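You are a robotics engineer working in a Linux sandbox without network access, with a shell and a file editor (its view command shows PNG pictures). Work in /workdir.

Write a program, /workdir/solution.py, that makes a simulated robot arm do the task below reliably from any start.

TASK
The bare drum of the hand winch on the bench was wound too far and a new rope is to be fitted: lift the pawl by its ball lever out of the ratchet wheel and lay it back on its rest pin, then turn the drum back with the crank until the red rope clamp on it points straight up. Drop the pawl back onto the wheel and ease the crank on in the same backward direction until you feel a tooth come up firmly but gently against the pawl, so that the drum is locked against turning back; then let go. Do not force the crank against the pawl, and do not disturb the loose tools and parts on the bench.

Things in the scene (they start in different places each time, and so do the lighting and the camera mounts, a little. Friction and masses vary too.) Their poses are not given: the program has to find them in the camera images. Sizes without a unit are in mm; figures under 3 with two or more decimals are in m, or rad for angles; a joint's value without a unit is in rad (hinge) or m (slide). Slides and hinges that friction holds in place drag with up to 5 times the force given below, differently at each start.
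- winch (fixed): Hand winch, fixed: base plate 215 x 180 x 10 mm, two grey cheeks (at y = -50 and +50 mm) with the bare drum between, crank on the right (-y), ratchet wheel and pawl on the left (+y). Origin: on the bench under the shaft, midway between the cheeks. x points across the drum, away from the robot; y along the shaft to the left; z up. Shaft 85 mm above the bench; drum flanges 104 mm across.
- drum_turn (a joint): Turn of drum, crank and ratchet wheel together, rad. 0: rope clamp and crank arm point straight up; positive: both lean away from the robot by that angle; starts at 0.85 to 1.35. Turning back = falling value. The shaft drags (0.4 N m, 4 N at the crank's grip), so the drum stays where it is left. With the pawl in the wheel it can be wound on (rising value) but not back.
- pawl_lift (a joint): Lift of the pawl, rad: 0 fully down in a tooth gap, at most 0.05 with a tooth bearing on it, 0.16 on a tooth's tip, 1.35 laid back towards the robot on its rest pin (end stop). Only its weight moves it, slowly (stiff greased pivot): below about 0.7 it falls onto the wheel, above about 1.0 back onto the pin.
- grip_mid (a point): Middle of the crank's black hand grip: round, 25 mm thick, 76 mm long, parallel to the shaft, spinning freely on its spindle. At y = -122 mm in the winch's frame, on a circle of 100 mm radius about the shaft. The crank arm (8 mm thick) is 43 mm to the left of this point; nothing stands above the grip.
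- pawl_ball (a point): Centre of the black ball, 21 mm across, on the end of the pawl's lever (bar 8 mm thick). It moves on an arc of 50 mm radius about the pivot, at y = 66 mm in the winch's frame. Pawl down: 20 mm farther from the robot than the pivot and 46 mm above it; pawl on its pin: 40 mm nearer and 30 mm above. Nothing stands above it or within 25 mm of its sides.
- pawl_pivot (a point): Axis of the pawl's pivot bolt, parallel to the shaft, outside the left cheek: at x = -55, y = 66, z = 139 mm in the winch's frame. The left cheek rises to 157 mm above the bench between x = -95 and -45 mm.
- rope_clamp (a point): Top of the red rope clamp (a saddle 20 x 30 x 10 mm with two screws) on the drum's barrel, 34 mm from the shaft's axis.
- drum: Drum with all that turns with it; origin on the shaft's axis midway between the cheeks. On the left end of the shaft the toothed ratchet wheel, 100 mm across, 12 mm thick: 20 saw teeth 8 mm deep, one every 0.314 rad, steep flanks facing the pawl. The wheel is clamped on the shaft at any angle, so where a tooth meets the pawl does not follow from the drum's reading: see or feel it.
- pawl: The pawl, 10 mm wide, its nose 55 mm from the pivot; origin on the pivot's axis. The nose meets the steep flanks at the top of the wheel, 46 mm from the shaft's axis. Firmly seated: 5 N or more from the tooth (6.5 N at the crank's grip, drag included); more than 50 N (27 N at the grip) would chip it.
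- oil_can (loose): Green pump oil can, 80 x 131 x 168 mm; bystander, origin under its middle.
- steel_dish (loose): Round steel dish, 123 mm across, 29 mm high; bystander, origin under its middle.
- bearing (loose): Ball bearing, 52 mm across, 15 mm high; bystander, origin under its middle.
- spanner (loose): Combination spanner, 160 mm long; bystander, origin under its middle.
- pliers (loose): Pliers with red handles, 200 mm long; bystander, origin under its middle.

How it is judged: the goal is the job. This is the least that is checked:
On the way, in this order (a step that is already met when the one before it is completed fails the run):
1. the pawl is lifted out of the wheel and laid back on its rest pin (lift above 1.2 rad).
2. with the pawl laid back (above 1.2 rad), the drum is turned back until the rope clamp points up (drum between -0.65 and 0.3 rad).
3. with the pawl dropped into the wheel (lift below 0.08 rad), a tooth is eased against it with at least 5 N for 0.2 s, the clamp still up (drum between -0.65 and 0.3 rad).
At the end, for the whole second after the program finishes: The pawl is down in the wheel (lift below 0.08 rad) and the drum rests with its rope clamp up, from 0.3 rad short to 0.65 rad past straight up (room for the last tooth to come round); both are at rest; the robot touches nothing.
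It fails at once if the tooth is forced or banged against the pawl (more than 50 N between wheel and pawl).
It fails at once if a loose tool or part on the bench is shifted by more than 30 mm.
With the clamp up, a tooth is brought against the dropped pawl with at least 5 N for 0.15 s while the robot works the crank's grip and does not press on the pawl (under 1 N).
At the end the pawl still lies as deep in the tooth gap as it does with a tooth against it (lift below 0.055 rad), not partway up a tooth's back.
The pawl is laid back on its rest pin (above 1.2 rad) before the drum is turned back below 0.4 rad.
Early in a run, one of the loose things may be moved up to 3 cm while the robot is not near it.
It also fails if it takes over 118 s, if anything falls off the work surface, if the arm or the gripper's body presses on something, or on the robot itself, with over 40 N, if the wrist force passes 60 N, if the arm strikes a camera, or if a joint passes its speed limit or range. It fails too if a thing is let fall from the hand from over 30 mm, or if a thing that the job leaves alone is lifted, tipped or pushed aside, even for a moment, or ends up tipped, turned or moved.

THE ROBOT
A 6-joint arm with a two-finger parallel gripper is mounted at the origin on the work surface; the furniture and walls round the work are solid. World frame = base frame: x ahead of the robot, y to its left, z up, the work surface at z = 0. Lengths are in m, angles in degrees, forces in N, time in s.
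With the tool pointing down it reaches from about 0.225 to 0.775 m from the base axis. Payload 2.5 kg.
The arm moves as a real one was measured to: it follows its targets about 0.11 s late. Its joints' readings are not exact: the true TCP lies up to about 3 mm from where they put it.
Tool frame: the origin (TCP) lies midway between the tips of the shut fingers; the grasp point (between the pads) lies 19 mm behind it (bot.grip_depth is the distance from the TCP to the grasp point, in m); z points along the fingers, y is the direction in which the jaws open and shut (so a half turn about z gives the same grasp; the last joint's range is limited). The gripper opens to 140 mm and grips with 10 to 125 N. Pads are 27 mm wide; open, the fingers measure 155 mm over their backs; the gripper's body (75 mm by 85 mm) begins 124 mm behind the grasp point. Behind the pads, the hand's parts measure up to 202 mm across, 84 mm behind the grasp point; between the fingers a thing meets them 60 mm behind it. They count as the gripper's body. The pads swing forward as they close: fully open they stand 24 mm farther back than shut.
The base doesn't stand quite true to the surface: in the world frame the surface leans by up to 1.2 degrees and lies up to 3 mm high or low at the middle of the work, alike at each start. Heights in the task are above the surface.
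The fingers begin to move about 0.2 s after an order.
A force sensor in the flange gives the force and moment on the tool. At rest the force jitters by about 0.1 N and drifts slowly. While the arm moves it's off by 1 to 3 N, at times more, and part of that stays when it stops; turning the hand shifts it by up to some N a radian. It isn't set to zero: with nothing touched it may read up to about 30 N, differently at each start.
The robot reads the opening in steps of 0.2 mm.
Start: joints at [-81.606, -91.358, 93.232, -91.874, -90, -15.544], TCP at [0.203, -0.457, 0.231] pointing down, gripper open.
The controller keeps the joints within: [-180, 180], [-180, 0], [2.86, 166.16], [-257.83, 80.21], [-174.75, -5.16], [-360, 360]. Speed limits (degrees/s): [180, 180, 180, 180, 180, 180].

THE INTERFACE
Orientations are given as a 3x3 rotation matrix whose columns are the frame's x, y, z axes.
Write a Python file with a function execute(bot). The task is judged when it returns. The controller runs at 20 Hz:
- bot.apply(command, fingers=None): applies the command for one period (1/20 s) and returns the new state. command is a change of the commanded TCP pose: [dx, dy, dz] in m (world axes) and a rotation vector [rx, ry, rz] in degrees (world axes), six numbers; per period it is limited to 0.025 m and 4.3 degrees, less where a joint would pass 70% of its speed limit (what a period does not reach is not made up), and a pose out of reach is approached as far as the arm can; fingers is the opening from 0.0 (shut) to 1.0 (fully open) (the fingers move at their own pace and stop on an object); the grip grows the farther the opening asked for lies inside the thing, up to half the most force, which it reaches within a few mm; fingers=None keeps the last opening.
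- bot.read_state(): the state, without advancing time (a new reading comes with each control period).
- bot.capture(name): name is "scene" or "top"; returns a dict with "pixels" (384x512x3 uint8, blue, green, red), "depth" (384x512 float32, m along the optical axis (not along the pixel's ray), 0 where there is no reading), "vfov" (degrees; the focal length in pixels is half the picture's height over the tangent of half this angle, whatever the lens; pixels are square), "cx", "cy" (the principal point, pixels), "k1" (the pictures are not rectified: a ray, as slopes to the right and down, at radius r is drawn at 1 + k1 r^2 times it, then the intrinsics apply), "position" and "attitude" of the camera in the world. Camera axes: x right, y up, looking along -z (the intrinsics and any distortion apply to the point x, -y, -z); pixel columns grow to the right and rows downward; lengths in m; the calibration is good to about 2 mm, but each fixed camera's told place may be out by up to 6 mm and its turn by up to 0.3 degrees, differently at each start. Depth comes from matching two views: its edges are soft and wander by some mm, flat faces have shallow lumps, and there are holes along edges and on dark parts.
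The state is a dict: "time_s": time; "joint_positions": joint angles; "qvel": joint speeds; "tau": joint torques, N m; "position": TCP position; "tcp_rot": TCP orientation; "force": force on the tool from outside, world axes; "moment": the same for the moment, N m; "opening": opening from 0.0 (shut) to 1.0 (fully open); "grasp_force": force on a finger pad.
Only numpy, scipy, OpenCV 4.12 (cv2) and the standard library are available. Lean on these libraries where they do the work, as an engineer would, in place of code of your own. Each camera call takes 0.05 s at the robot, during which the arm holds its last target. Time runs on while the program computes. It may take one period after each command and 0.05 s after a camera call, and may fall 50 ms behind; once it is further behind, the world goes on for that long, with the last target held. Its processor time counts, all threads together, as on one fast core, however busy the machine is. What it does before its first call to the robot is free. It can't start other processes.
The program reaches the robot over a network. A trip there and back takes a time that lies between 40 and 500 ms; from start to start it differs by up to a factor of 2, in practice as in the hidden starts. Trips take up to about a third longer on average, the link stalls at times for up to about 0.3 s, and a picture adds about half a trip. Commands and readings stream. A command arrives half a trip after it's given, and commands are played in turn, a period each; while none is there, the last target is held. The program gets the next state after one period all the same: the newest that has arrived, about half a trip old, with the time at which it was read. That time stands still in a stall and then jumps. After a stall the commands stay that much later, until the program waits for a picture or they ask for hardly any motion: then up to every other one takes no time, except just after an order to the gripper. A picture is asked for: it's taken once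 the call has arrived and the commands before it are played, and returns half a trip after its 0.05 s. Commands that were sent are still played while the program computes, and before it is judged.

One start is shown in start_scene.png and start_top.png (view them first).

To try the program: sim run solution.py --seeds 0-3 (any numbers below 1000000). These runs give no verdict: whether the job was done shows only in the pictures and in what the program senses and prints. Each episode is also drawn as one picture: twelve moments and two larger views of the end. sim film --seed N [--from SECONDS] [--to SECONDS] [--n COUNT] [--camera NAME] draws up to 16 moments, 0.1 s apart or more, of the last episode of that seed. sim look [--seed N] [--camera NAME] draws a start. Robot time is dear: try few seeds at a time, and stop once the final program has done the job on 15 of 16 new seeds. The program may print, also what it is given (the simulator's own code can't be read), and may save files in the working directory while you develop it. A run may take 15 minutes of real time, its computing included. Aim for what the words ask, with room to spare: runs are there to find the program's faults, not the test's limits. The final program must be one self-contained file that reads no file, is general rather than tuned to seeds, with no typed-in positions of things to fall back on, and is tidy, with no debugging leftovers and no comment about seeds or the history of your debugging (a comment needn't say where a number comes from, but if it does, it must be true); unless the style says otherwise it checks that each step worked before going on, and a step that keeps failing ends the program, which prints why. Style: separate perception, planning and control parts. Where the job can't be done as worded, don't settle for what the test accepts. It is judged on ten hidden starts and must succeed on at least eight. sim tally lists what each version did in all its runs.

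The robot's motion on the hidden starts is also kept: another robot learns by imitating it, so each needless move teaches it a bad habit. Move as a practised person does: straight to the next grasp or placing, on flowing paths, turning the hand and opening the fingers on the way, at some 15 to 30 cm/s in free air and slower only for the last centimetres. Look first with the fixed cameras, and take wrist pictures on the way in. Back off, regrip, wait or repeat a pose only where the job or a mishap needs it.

View /workdir/start_scene.png

View /workdir/start_top.png

```bash
cd /workdir; ls -la; sim --help; sim run --help; sim look --help; nproc
```

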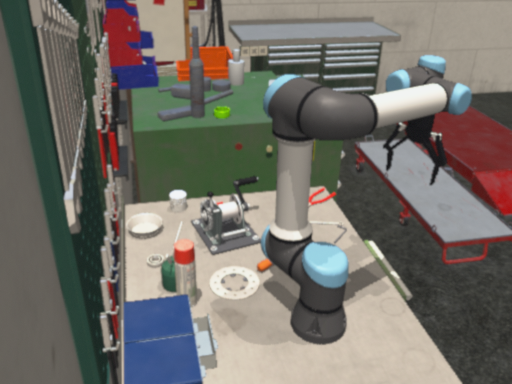

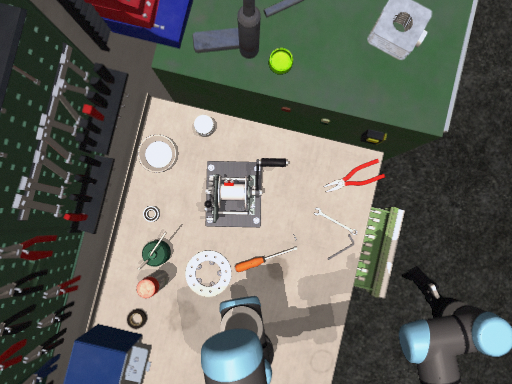

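```text
total 580
drwxr-xr-x  3 agent agent   4096 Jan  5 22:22 .
drwxr-xr-x 23 root  root    4096 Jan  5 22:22 ..
drwxr-xr-x  2 agent agent   4096 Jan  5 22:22 pics
-rw-r--r--  1 agent agent 255207 Jan  1  1970 start_scene.png
-rw-r--r--  1 agent agent 322249 Jan  1  1970 start_top.png
usage: sim [-h] {run,look,film,tally} ...

positional arguments:
  {run,look,film,tally}

options:
  -h, --help            show this help message and exit
usage: sim run [-h] [--seeds SEEDS] [--film] program

positional arguments:
  program

options:
  -h, --help     show this help message and exit
  --seeds SEEDS
  --film
usage: sim look [-h] [--seed SEED] [--camera CAMERA]

options:
  -h, --help       show this help message and exit
  --seed SEED
  --camera CAMERA
4
```

```bash
cd /workdir; mkdir -p data; cat > cap.py <<'E'
import pickle, time, os, numpy as np
def execute(bot):
    d={'state':bot.read_state()}
    for n in ('top','scene'):
        d[n]=[bot.capture(n) for _ in range(3)]
        print(bot.read_state()['time_s'])
    d['gd']=bot.grip_depth
    print(d['state'], dir(bot))
    for n in ('top','scene'): print({k:v for k,v in d[n][0].items() if k not in('pixels','depth')})
    tag='%.5f'%d['top'][0]['position'][0]
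    print(tag)
    pickle.dump(d,open('data/cap_%s.pkl'%tag,'wb'))
E
time sim run cap.py --seeds 0-5; ls data pics
```

```text
seed 0: ran (3.85 s)
  peaks (forces smoothed over 0.04 s; joint_speed as a share of its limit): {'wrist_N': 0.03, 'joint_speed': 0.0}
  printed:
    1.1583
    2.4083
    {'time_s': 0.0, 'joint_positions': array([-81.60660794, -91.35812043,  93.23237997, -91.87378245,
           -90.00021046, -15.5454909 ]), 'qvel': array([ 0.00273879, -0.01390284, -0.08115205, -0.04809136, -0.05617236,
           -0.00070653]), 'tau': array([-1.23978180e-01, -2.25072532e+01, -2.36943932e+01, -2.67661883e+00,
           -1.79024086e-02,  1.58410407e-02]), 'position': array([ 0.20287882, -0.45699509,  0.23119296]), 'tcp_rot': array([[ 4.05761939e-01, -9.13978801e-01, -4.84931542e-06],
           [-9.13978801e-01, -4.05761939e-01,  7.70143421e-06],
           [-9.00661524e-06,  1.30722262e-06, -1.00000000e+00]]), 'force': array([  5.10052412,   9.27740401, -15.50610979]), 'moment': array([ 0.2959873 , -0.02517367,  0.08294953]), 'grasp_force': 0.0, 'opening': 0.9995571428571428} ['PlanningError', '__class__', '__delattr__', '__dict__', '__dir__', '__doc__', '__eq__', '__format__', '__ge__', '__getattribute__', '__getstate__', '__gt__', '__hash__', '__init__', '__init_subclass__', '__le__', '__lt__', '__module__', '__ne__', '__new__', '__reduce__', '__reduce_ex__', '__repr__', '__setattr__', '__sizeof__', '__str__', '__subclasshook__', '__weakref__', 'apply', 'capture', 'grip_depth', 'read_state']
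    {'vfov': 47.062676909246775, 'cx': 254.6228029052837, 'cy': 195.49600291858582, 'k1': 0.020644803470949335, 'position': array([ 0.42354723, -0.00510366,  1.4403097 ]), 'attitude': array([[ 2.68217385e-03,  9.98200998e-01, -5.98963606e-02],
           [-9.99996056e-01,  2.72725880e-03,  6.70978791e-04],
           [ 8.33124575e-04,  5.98943247e-02,  9.98204376e-01]])}
    {'vfov': 41.62583539203021, 'cx': 247.64066116238428, 'cy': 193.05261825345, 'k1': -0.03315407969242588, 'position': array([-0.81933852,  0.62486288,  0.98410271]), 'attitude': array([[-0.4737075 ,  0.43916496, -0.76337104],
           [-0.88019813, -0.26482765,  0.39384967],
           [-0.02919678,  0.85848731,  0.51200302]])}
    0.42355
seed 1: ran (3.92 s)
  peaks (forces smoothed over 0.04 s; joint_speed as a share of its limit): {'wrist_N': 0.03, 'joint_speed': 0.0}
  printed:
    1.1417
    2.5
    {'time_s': 0.0, 'joint_positions': array([-81.60660794, -91.35812043,  93.23169242, -91.87378245,
           -90.00021046, -15.5441158 ]), 'qvel': array([-0.03077326,  0.00972081, -0.07400451, -0.02993916,  0.0370812 ,
            0.04157797]), 'tau': array([ -0.11537184, -22.5592957 , -23.67475059,  -2.67072496,
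             0.02595358,   0.03692422]), 'position': array([ 0.20287945, -0.45699933,  0.23119886]), 'tcp_rot': array([[ 4.05740003e-01, -9.13988539e-01, -3.09768821e-06],
           [-9.13988539e-01, -4.05740003e-01, -4.17003588e-06],
           [ 2.55450898e-06,  4.52320189e-06, -1.00000000e+00]]), 'force': array([ 1.23629277, -9.21931057, -4.00857503]), 'moment': array([0.02504006, 0.00570764, 0.00443415]), 'grasp_force': 0.0, 'opening': 0.9995571428571428} ['PlanningError', '__class__', '__delattr__', '__dict__', '__dir__', '__doc__', '__eq__', '__format__', '__ge__', '__getattribute__', '__getstate__', '__gt__', '__hash__', '__init__', '__init_subclass__', '__le__', '__lt__', '__module__', '__ne__', '__new__', '__reduce__', '__reduce_ex__', '__repr__', '__setattr__', '__sizeof__', '__str__', '__subclasshook__', '__weakref__', 'apply', 'capture', 'grip_depth', 'read_state']
    {'vfov': 47.062676909246775, 'cx': 254.6228029052837, 'cy': 195.49600291858582, 'k1': 0.020644803470949335, 'position': array([ 0.42335578, -0.01579139,  1.43581762]), 'attitude': array([[-0.01935446,  0.99918823, -0.03533121],
           [-0.99979915, -0.01915823,  0.00588415],
           [ 0.00520249,  0.035438  ,  0.99935834]])}
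    {'vfov': 41.62583539203021, 'cx': 247.64066116238428, 'cy': 193.05261825345, 'k1': -0.03315407969242588, 'position': array([-0.80318711,  0.64324598,  0.98689998]), 'attitude': array([[-0.44700036,  0.45182891, -0.77203712],
           [-0.89448733, -0.2345625 ,  0.38062165],
           [-0.00911509,  0.86071544,  0.50900476]])}
    0.42336
seed 2: ran (3.98 s)
  peaks (forces smoothed over 0.04 s; joint_speed as a share of its limit): {'wrist_N': 0.03, 'joint_speed': 0.0}
  printed:
    1.2417
    2.5417
    {'time_s': 0.0, 'joint_positions': array([-81.60592039, -91.35812043,  93.23237997, -91.87378245,
           -90.00021046, -15.5441158 ]), 'qvel': array([-0.03681653, -0.0205359 , -0.00180457, -0.01043735,  0.01359953,
           -0.03634028]), 'tau': array([-1.23835607e-01, -2.25942792e+01, -2.36959442e+01, -2.67741001e+00,
           -1.43012433e-02, -2.86220423e-02]), 'position': array([ 0.20288431, -0.45699266,  0.23119296]), 'tcp_rot': array([[ 4.05750971e-01, -9.13983670e-01, -4.84940784e-06],
           [-9.13983670e-01, -4.05750971e-01,  7.70137602e-06],
           [-9.00658386e-06,  1.30743878e-06, -1.00000000e+00]]), 'force': array([ -0.38605387,  -3.20490441, -13.40669277]), 'moment': array([ 0.08862143, -0.19799005,  0.04566173]), 'grasp_force': 0.0, 'opening': 0.9995571428571428} ['PlanningError', '__class__', '__delattr__', '__dict__', '__dir__', '__doc__', '__eq__', '__format__', '__ge__', '__getattribute__', '__getstate__', '__gt__', '__hash__', '__init__', '__init_subclass__', '__le__', '__lt__', '__module__', '__ne__', '__new__', '__reduce__', '__reduce_ex__', '__repr__', '__setattr__', '__sizeof__', '__str__', '__subclasshook__', '__weakref__', 'apply', 'capture', 'grip_depth', 'read_state']
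    {'vfov': 47.062676909246775, 'cx': 254.6228029052837, 'cy': 195.49600291858582, 'k1': 0.020644803470949335, 'position': array([ 0.40942016, -0.02333435,  1.46458217]), 'attitude': array([[-0.02939883,  0.99790527, -0.05762627],
           [-0.99955401, -0.02965189, -0.00354112],
           [-0.00524243,  0.05749647,  0.99833195]])}
    {'vfov': 41.62583539203021, 'cx': 247.64066116238428, 'cy': 193.05261825345, 'k1': -0.03315407969242588, 'position': array([-0.82406524,  0.62455744,  0.99266086]), 'attitude': array([[-0.45148725,  0.45633343, -0.7667588 ],
           [-0.89227158, -0.23404945,  0.38609881],
           [-0.00326968,  0.85847577,  0.5128437 ]])}
    0.40942
seed 3: ran (3.56 s)
  peaks (forces smoothed over 0.04 s; joint_speed as a share of its limit): {'wrist_N': 0.03, 'joint_speed': 0.0}
  printed:
    1.0583
    2.1583
    {'time_s': 0.0, 'joint_positions': array([-81.60592039, -91.35812043,  93.23169242, -91.87378245,
           -89.99952291, -15.5441158 ]), 'qvel': array([-0.04479735,  0.02539125, -0.02731832, -0.00079066, -0.02533808,
           -0.02495989]), 'tau': array([-1.57052577e-01, -2.26530551e+01, -2.37048852e+01, -2.63288474e+00,
            4.42677965e-03, -5.72530724e-03]), 'position': array([ 0.20288901, -0.45699629,  0.23119886]), 'tcp_rot': array([[ 4.05750971e-01, -9.13983670e-01,  8.77381090e-06],
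           [-9.13983670e-01, -4.05750971e-01, -2.41830338e-06],
           [ 5.77027209e-06, -7.03789095e-06, -1.00000000e+00]]), 'force': array([4.49296391, 0.2386376 , 0.92098463]), 'moment': array([-0.0092206 , -0.05823975,  0.04036326]), 'grasp_force': 0.0, 'opening': 0.9995571428571428} ['PlanningError', '__class__', '__delattr__', '__dict__', '__dir__', '__doc__', '__eq__', '__format__', '__ge__', '__getattribute__', '__getstate__', '__gt__', '__hash__', '__init__', '__init_subclass__', '__le__', '__lt__', '__module__', '__ne__', '__new__', '__reduce__', '__reduce_ex__', '__repr__', '__setattr__', '__sizeof__', '__str__', '__subclasshook__', '__weakref__', 'apply', 'capture', 'grip_depth', 'read_state']
    {'vfov': 47.062676909246775, 'cx': 254.6228029052837, 'cy': 195.49600291858582, 'k1': 0.020644803470949335, 'position': array([ 0.42470669, -0.02375726,  1.45960877]), 'attitude': array([[-0.0124984 ,  0.99898676, -0.04323479],
           [-0.99991511, -0.01264593, -0.00314033],
           [-0.00368389,  0.04319187,  0.99906   ]])}
    {'vfov': 41.62583539203021, 'cx': 247.64066116238428, 'cy': 193.05261825345, 'k1': -0.03315407969242588, 'position': array([-0.81454324,  0.63623083,  0.99700101]), 'attitude': array([[-0.43417436,  0.46458872, -0.77178361],
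           [-0.90065353, -0.2069726 ,  0.38208058],
           [ 0.01777227,  0.86099922,  0.50829567]])}
    0.42471
seed 4: ran (3.4 s)
  peaks (forces smoothed over 0.04 s; joint_speed as a share of its limit): {'wrist_N': 0.03, 'joint_speed': 0.0}
  printed:
    0.9167
    2.0
    {'time_s': 0.0, 'joint_positions': array([-81.60592039, -91.35812043,  93.23169242, -91.8730949 ,
           -90.00021046, -15.5441158 ]), 'qvel': array([-0.02679109,  0.01265365, -0.0464059 , -0.04955378, -0.03813179,
            0.01082105]), 'tau': array([-1.30756932e-01, -2.26250723e+01, -2.37050630e+01, -2.66167152e+00,
           -4.97941154e-02, -2.17517133e-02]), 'position': array([ 0.20288433, -0.45699281,  0.23119766]), 'tcp_rot': array([[ 4.05750971e-01, -9.13983670e-01, -4.84940784e-06],
           [-9.13983670e-01, -4.05750971e-01,  7.70137602e-06],
           [-9.00658386e-06,  1.30743878e-06, -1.00000000e+00]]), 'force': array([-11.47309637,  -1.19310543,  -3.33621114]), 'moment': array([-0.05536263,  0.31465568,  0.08774652]), 'grasp_force': 0.0, 'opening': 0.9995571428571428} ['PlanningError', '__class__', '__delattr__', '__dict__', '__dir__', '__doc__', '__eq__', '__format__', '__ge__', '__getattribute__', '__getstate__', '__gt__', '__hash__', '__init__', '__init_subclass__', '__le__', '__lt__', '__module__', '__ne__', '__new__', '__reduce__', '__reduce_ex__', '__repr__', '__setattr__', '__sizeof__', '__str__', '__subclasshook__', '__weakref__', 'apply', 'capture', 'grip_depth', 'read_state']
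    {'vfov': 47.062676909246775, 'cx': 254.6228029052837, 'cy': 195.49600291858582, 'k1': 0.020644803470949335, 'position': array([ 0.4255703 , -0.01758249,  1.43243008]), 'attitude': array([[-0.03299026,  0.99752884, -0.06203115],
           [-0.99943886, -0.03256609,  0.00783709],
           [ 0.00579761,  0.06225489,  0.99804344]])}
    {'vfov': 41.62583539203021, 'cx': 247.64066116238428, 'cy': 193.05261825345, 'k1': -0.03315407969242588, 'position': array([-0.80813787,  0.64703313,  1.00852225]), 'attitude': array([[-0.45428612,  0.46328496, -0.76091469],
           [-0.8908523 , -0.23384018,  0.38948807],
           [ 0.00251154,  0.85480162,  0.51894882]])}
    0.42557
seed 5: ran (4.33 s)
  peaks (forces smoothed over 0.04 s; joint_speed as a share of its limit): {'wrist_N': 0.03, 'joint_speed': 0.0}
  printed:
    1.4
    2.8667
    {'time_s': 0.0, 'joint_positions': array([-81.60592039, -91.35812043,  93.23169242, -91.87447   ,
           -90.00021046, -15.54480335]), 'qvel': array([-0.0083263 ,  0.0523229 , -0.05624791, -0.07117552, -0.00082881,
           -0.00146849]), 'tau': array([-1.26831284e-01, -2.26978109e+01, -2.37448144e+01, -2.64337930e+00,
           -6.04459896e-02,  1.84430065e-02]), 'position': array([ 0.20288553, -0.45700097,  0.23120006]), 'tcp_rot': array([[ 4.05761939e-01, -9.13978801e-01, -1.34586850e-06],
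           [-9.13978801e-01, -4.05761939e-01, -1.60415221e-05],
           [ 1.41155089e-05,  7.73913439e-06, -1.00000000e+00]]), 'force': array([  1.90424363, -10.83249738,  -2.19717323]), 'moment': array([-0.74779344, -0.07237942, -0.2981357 ]), 'grasp_force': 0.0, 'opening': 0.9995571428571428} ['PlanningError', '__class__', '__delattr__', '__dict__', '__dir__', '__doc__', '__eq__', '__format__', '__ge__', '__getattribute__', '__getstate__', '__gt__', '__hash__', '__init__', '__init_subclass__', '__le__', '__lt__', '__module__', '__ne__', '__new__', '__reduce__', '__reduce_ex__', '__repr__', '__setattr__', '__sizeof__', '__str__', '__subclasshook__', '__weakref__', 'apply', 'capture', 'grip_depth', 'read_state']
    {'vfov': 47.062676909246775, 'cx': 254.6228029052837, 'cy': 195.49600291858582, 'k1': 0.020644803470949335, 'position': array([ 0.39977397, -0.01741706,  1.46225338]), 'attitude': array([[-0.01989766,  0.99747525, -0.06817037],
           [-0.99980034, -0.01972641,  0.0031843 ],
           [ 0.00183151,  0.06822012,  0.99766861]])}
    {'vfov': 41.62583539203021, 'cx': 247.64066116238428, 'cy': 193.05261825345, 'k1': -0.03315407969242588, 'position': array([-0.81244514,  0.65252183,  0.98543702]), 'attitude': array([[-0.45229508,  0.43378813, -0.77926697],
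           [-0.89175466, -0.23391062,  0.38737507],
           [-0.01424011,  0.8701228 ,  0.49262921]])}
    0.39977
6 run
data:
cap_0.39977.pkl
cap_0.40942.pkl
cap_0.42336.pkl
cap_0.42355.pkl
cap_0.42471.pkl
cap_0.42557.pkl

pics:

real	0m19.339s
user	0m0.016s
sys	0m0.008s
```

```bash
cd /workdir; i=0; for t in 0.42355 0.42336 0.40942 0.42471 0.42557 0.39977; do mv data/cap_$t.pkl data/s$i.pkl; i=$((i+1)); done
cat > v.py <<'E'
import pickle,cv2,numpy as np
D=[pickle.load(open(f'data/s{i}.pkl','rb')) for i in range(6)]
cv2.imwrite('pics/tops.png',np.vstack([np.hstack([d['top'][0]['pixels'] for d in D[j:j+3]]) for j in (0,3)]))
cv2.imwrite('pics/scenes.png',np.vstack([np.hstack([d['scene'][0]['pixels'] for d in D[j:j+3]]) for j in (0,3)]))
d=D[0]
def crop(c,x,y,s=50,k=7):
    p=c['pixels'][y-s:y+s,x-s:x+s]; z=c['depth'][y-s:y+s,x-s:x+s]
    lo,hi=np.percentile(z[z>0],[0.1,99])
    zz=cv2.applyColorMap(np.clip((hi-z)/(hi-lo)*255,0,255).astype('u1'),cv2.COLORMAP_TURBO); zz[z==0]=0
    return np.hstack([cv2.resize(p,None,fx=k,fy=k,interpolation=cv2.INTER_CUBIC),cv2.resize(zz,None,fx=k,fy=k,interpolation=0)])
cv2.imwrite('pics/c.png',np.vstack([crop(d['top'][0],245,190),crop(d['scene'][0],228,215)]))
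E
python3 v.py; python3 -c "import matplotlib,mujoco"
```

View /workdir/pics/tops.png

View /workdir/pics/scenes.png

View /workdir/pics/c.png

```text
Traceback (most recent call last):
  File "<string>", line 1, in <module>
    import matplotlib,mujoco
ModuleNotFoundError: No module named 'matplotlib'
```

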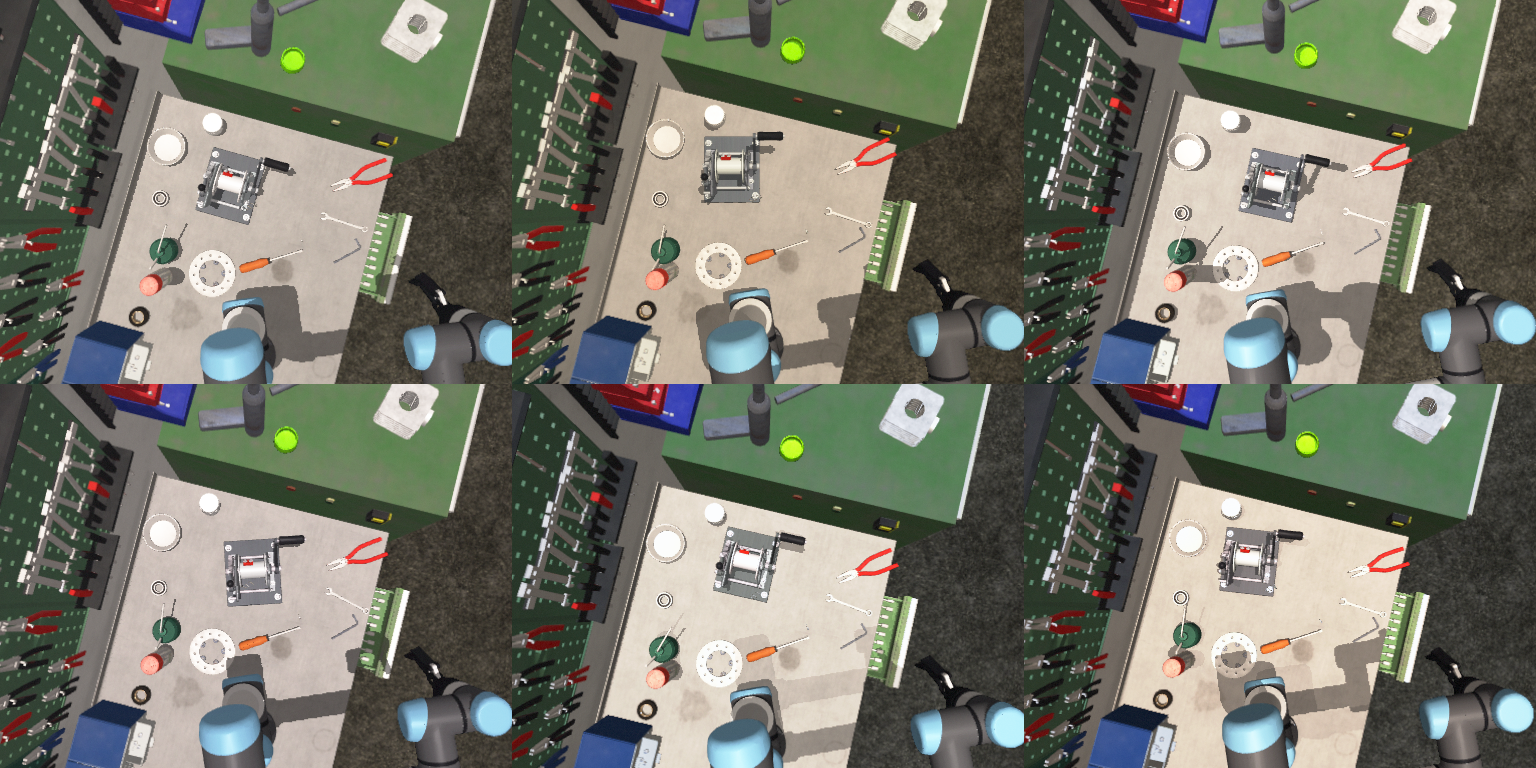

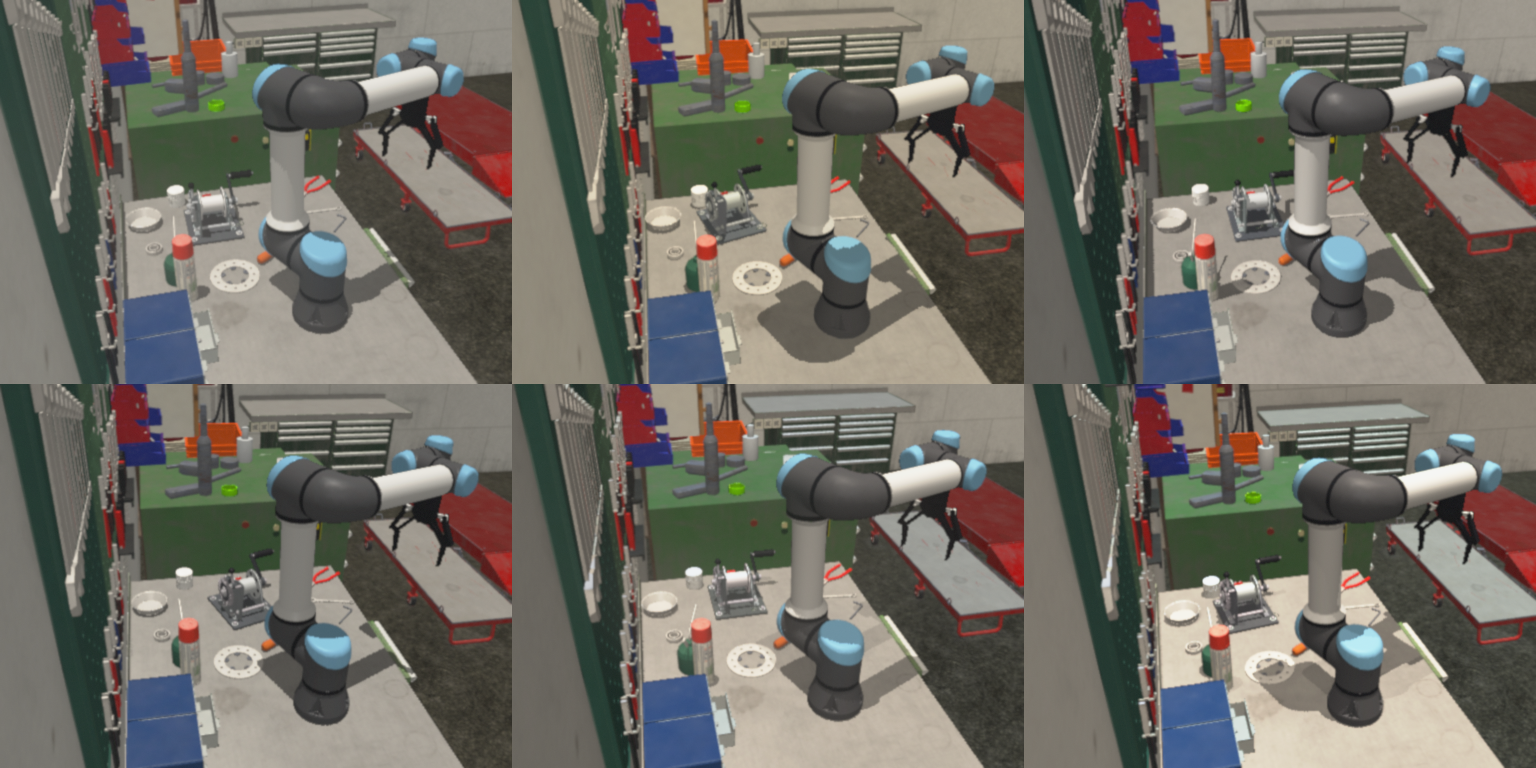

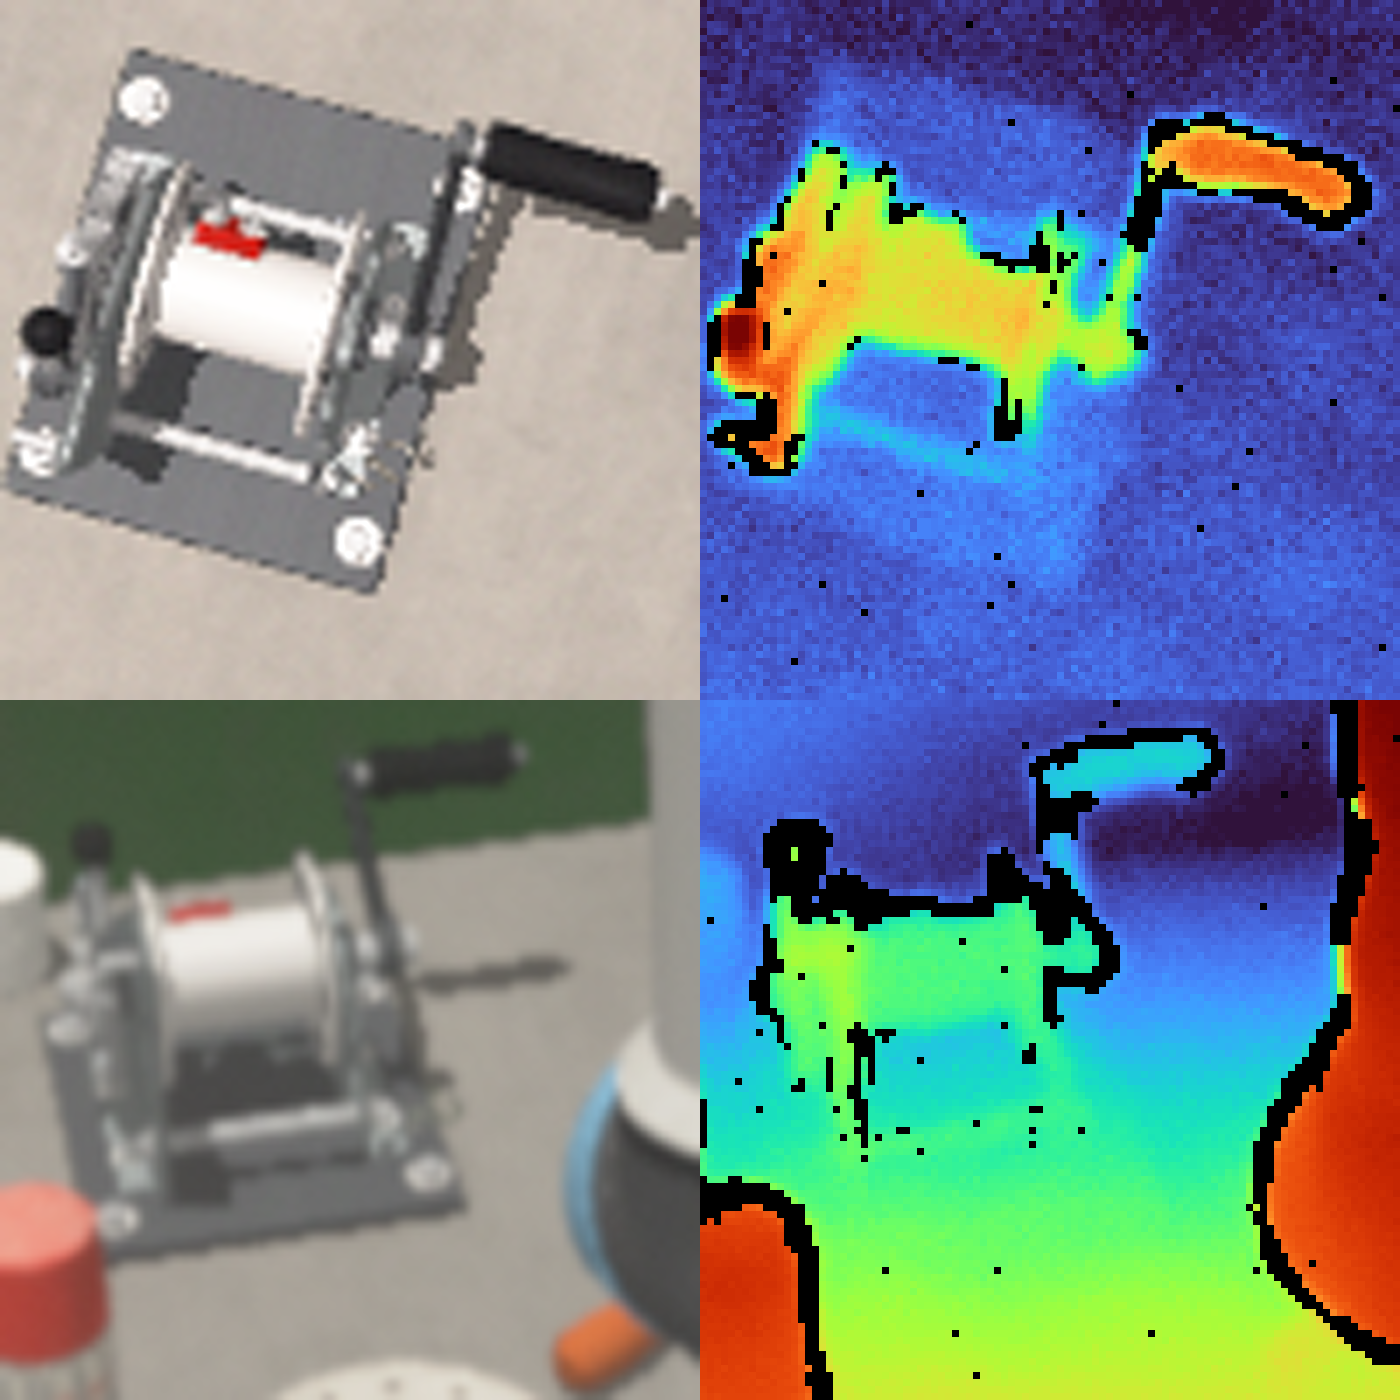

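```bash
cd /workdir; sim look --seed 0 --camera foo; sim film --help; cat > common.py <<'E'
import pickle,cv2,numpy as np
np.set_printoptions(precision=4,suppress=True,linewidth=170)
class Cam:
    def __init__(s,c):
        s.img=c['pixels']; s.depth=c['depth']; f=192/np.tan(np.radians(c['vfov'])/2)
        s.K=np.array([[f,0,c['cx']],[0,f,c['cy']],[0,0,1]]); s.d=np.array([c['k1'],0,0,0.])
        s.R=c['attitude']@np.diag([1,-1,-1]); s.p=c['position'].copy()
    def rays(s,uv):
        n=cv2.undistortPoints(np.asarray(uv,float).reshape(-1,1,2),s.K,s.d)[:,0]
        return np.c_[n,np.ones(len(n))]@s.R.T
    def cloud(s):
        v,u=np.mgrid[:384,:512]
        return (s.p+s.rays(np.c_[u.ravel(),v.ravel()])*s.depth.reshape(-1,1)).reshape(384,512,3)
    def proj(s,P):
        q=(np.atleast_2d(P)-s.p)@s.R; n=q[:,:2]/q[:,2:]; n=n*(1+s.d[0]*(n**2).sum(1,keepdims=True))
        return n*s.K[0,0]+s.K[:2,2]
def fk(q,e=True):
    d=[.1625,0,0,.1333,.0997,.0996] if e else [.089159,0,0,.10915,.09465,.0823]
    a=[0,-.425,-.3922,0,0,0]; al=[np.pi/2,0,0,np.pi/2,-np.pi/2,0]
    T=np.diag([-1.,-1,1,1]); out=[T]
    for i in range(6):
        c,s=np.cos(np.radians(q[i])),np.sin(np.radians(q[i])); ca,sa=np.cos(al[i]),np.sin(al[i])
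        T=T@np.array([[c,-s*ca,s*sa,a[i]*c],[s,c*ca,-c*sa,a[i]*s],[0,sa,ca,d[i]],[0,0,0,1]]); out.append(T)
    return out
E
cat > a.py <<'E'
from common import *
D=[pickle.load(open(f'data/s{i}.pkl','rb')) for i in range(6)]
for e in (1,0): print(np.array([T[:3,3] for T in fk(D[0]['state']['joint_positions'],e)]))
for n in ('top','scene'):
  for d in D:
    c=Cam(d[n][0]); P=c.cloud(); h=cv2.cvtColor(c.img,cv2.COLOR_BGR2HSV)
    m=(c.depth>0)&(abs(P[...,2])<.03)&(P[...,0]>.1)&(P[...,0]<.7)&(abs(P[...,1])<.3)
    Q=P[m]; k=np.ones(len(Q),bool); A=np.c_[Q[:,0]-.5,Q[:,1],np.ones(len(Q))]
    for t in (.01,.006,.004,.004,.004): w=np.linalg.lstsq(A[k],Q[k,2],rcond=None)[0]; r=Q[:,2]-A@w; k=abs(r)<t
    g=(h[...,0]>33)&(h[...,0]<50)&(h[...,1]>190)&(h[...,2]>90); v,u=np.nonzero(g); ray=c.rays([u.mean(),v.mean()])[0]
    print(n,w*1000,r[k].std()*1000,'cup',np.median(P[g&(c.depth>0)],0),c.p+ray*(0.22-c.p[2])/ray[2], np.median(abs(d[n][0]['depth']-d[n][1]['depth'])[m]))
d=D[0]
a=cv2.resize(d['top'][0]['pixels'][254:,180:],None,fx=4,fy=4,interpolation=cv2.INTER_CUBIC)
b=cv2.resize(d['scene'][0]['pixels'][30:340,180:],None,fx=4,fy=4,interpolation=cv2.INTER_CUBIC)
cv2.imwrite('pics/c.png',np.vstack([a,b]))
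E
python3 a.py
```

View /workdir/pics/c.png

```text
usage: sim film [-h] [--seed SEED] [--from START] [--to STOP] [--n N]
                [--camera CAMERA]

options:
  -h, --help       show this help message and exit
  --seed SEED
  --from START
  --to STOP
  --n N
  --camera CAMERA
[[ 0.      0.      0.    ]
 [ 0.      0.      0.1625]
 [-0.0015  0.01    0.5874]
 [ 0.0557 -0.3778  0.5746]
 [ 0.1876 -0.3584  0.5746]
 [ 0.2022 -0.457   0.5746]
 [ 0.2022 -0.457   0.475 ]]
[[ 0.      0.      0.    ]
 [ 0.      0.      0.0892]
 [-0.0015  0.01    0.514 ]
 [ 0.0557 -0.3778  0.5012]
 [ 0.1637 -0.3619  0.5012]
 [ 0.1775 -0.4555  0.5012]
 [ 0.1775 -0.4555  0.4189]]
top [5.6353 0.9505 2.0874] 2.1424457389063956 cup [ 0.851  -0.1039  0.3012] [ 0.8802 -0.1109  0.22  ] 0.0031731129
top [6.8873 5.1581 0.8483] 2.124149871538897 cup [ 0.8428 -0.0964  0.2988] [ 0.8708 -0.1023  0.22  ] 0.0031901598
top [7.9682 3.5978 4.2069] 2.1582889768393727 cup [ 0.8511 -0.1019  0.3038] [ 0.8824 -0.1078  0.22  ] 0.0032722354
top [ 4.3541 -1.4463  4.6374] 2.146260855458525 cup [ 0.8472 -0.1071  0.3028] [ 0.8763 -0.113   0.22  ] 0.003252983
top [  4.2718   2.1587 -10.245 ] 2.1582418058003605 cup [ 0.8434 -0.1033  0.2888] [ 0.868  -0.1084  0.22  ] 0.0032567978
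top [ 6.0422  3.2722 -1.4687] 2.1593908319146338 cup [ 0.8457 -0.1041  0.2979] [ 0.8739 -0.1101  0.22  ] 0.0033198595
scene [ 5.1752 11.1699 -7.5924] 2.1701092774785793 cup [ 0.8324 -0.1074  0.2982] [ 1.0228 -0.1901  0.22  ] 0.004659891
scene [ 6.8462  8.5223 -6.856 ] 2.1569856148691335 cup [ 0.847  -0.1022  0.2974] [ 1.0386 -0.1866  0.22  ] 0.004578769
scene [ 8.4815  6.7486 -4.7734] 2.219151647702586 cup [ 0.8346 -0.0929  0.2994] [ 1.0278 -0.1754  0.22  ] 0.004479885
scene [3.694  0.0095 0.1585] 2.141915760198911 cup [ 0.8422 -0.0984  0.3041] [ 1.0564 -0.1926  0.22  ] 0.004455328
scene [3.513  3.1052 2.2547] 2.13743242489047 cup [ 0.8374 -0.096   0.3014] [ 1.034  -0.1834  0.22  ] 0.0045292974
scene [8.2902 8.8801 4.8451] 2.1529761955784585 cup [ 0.8391 -0.0973  0.3054] [ 1.0511 -0.1899  0.22  ] 0.0044494867
refused: cameras: scene, top
```

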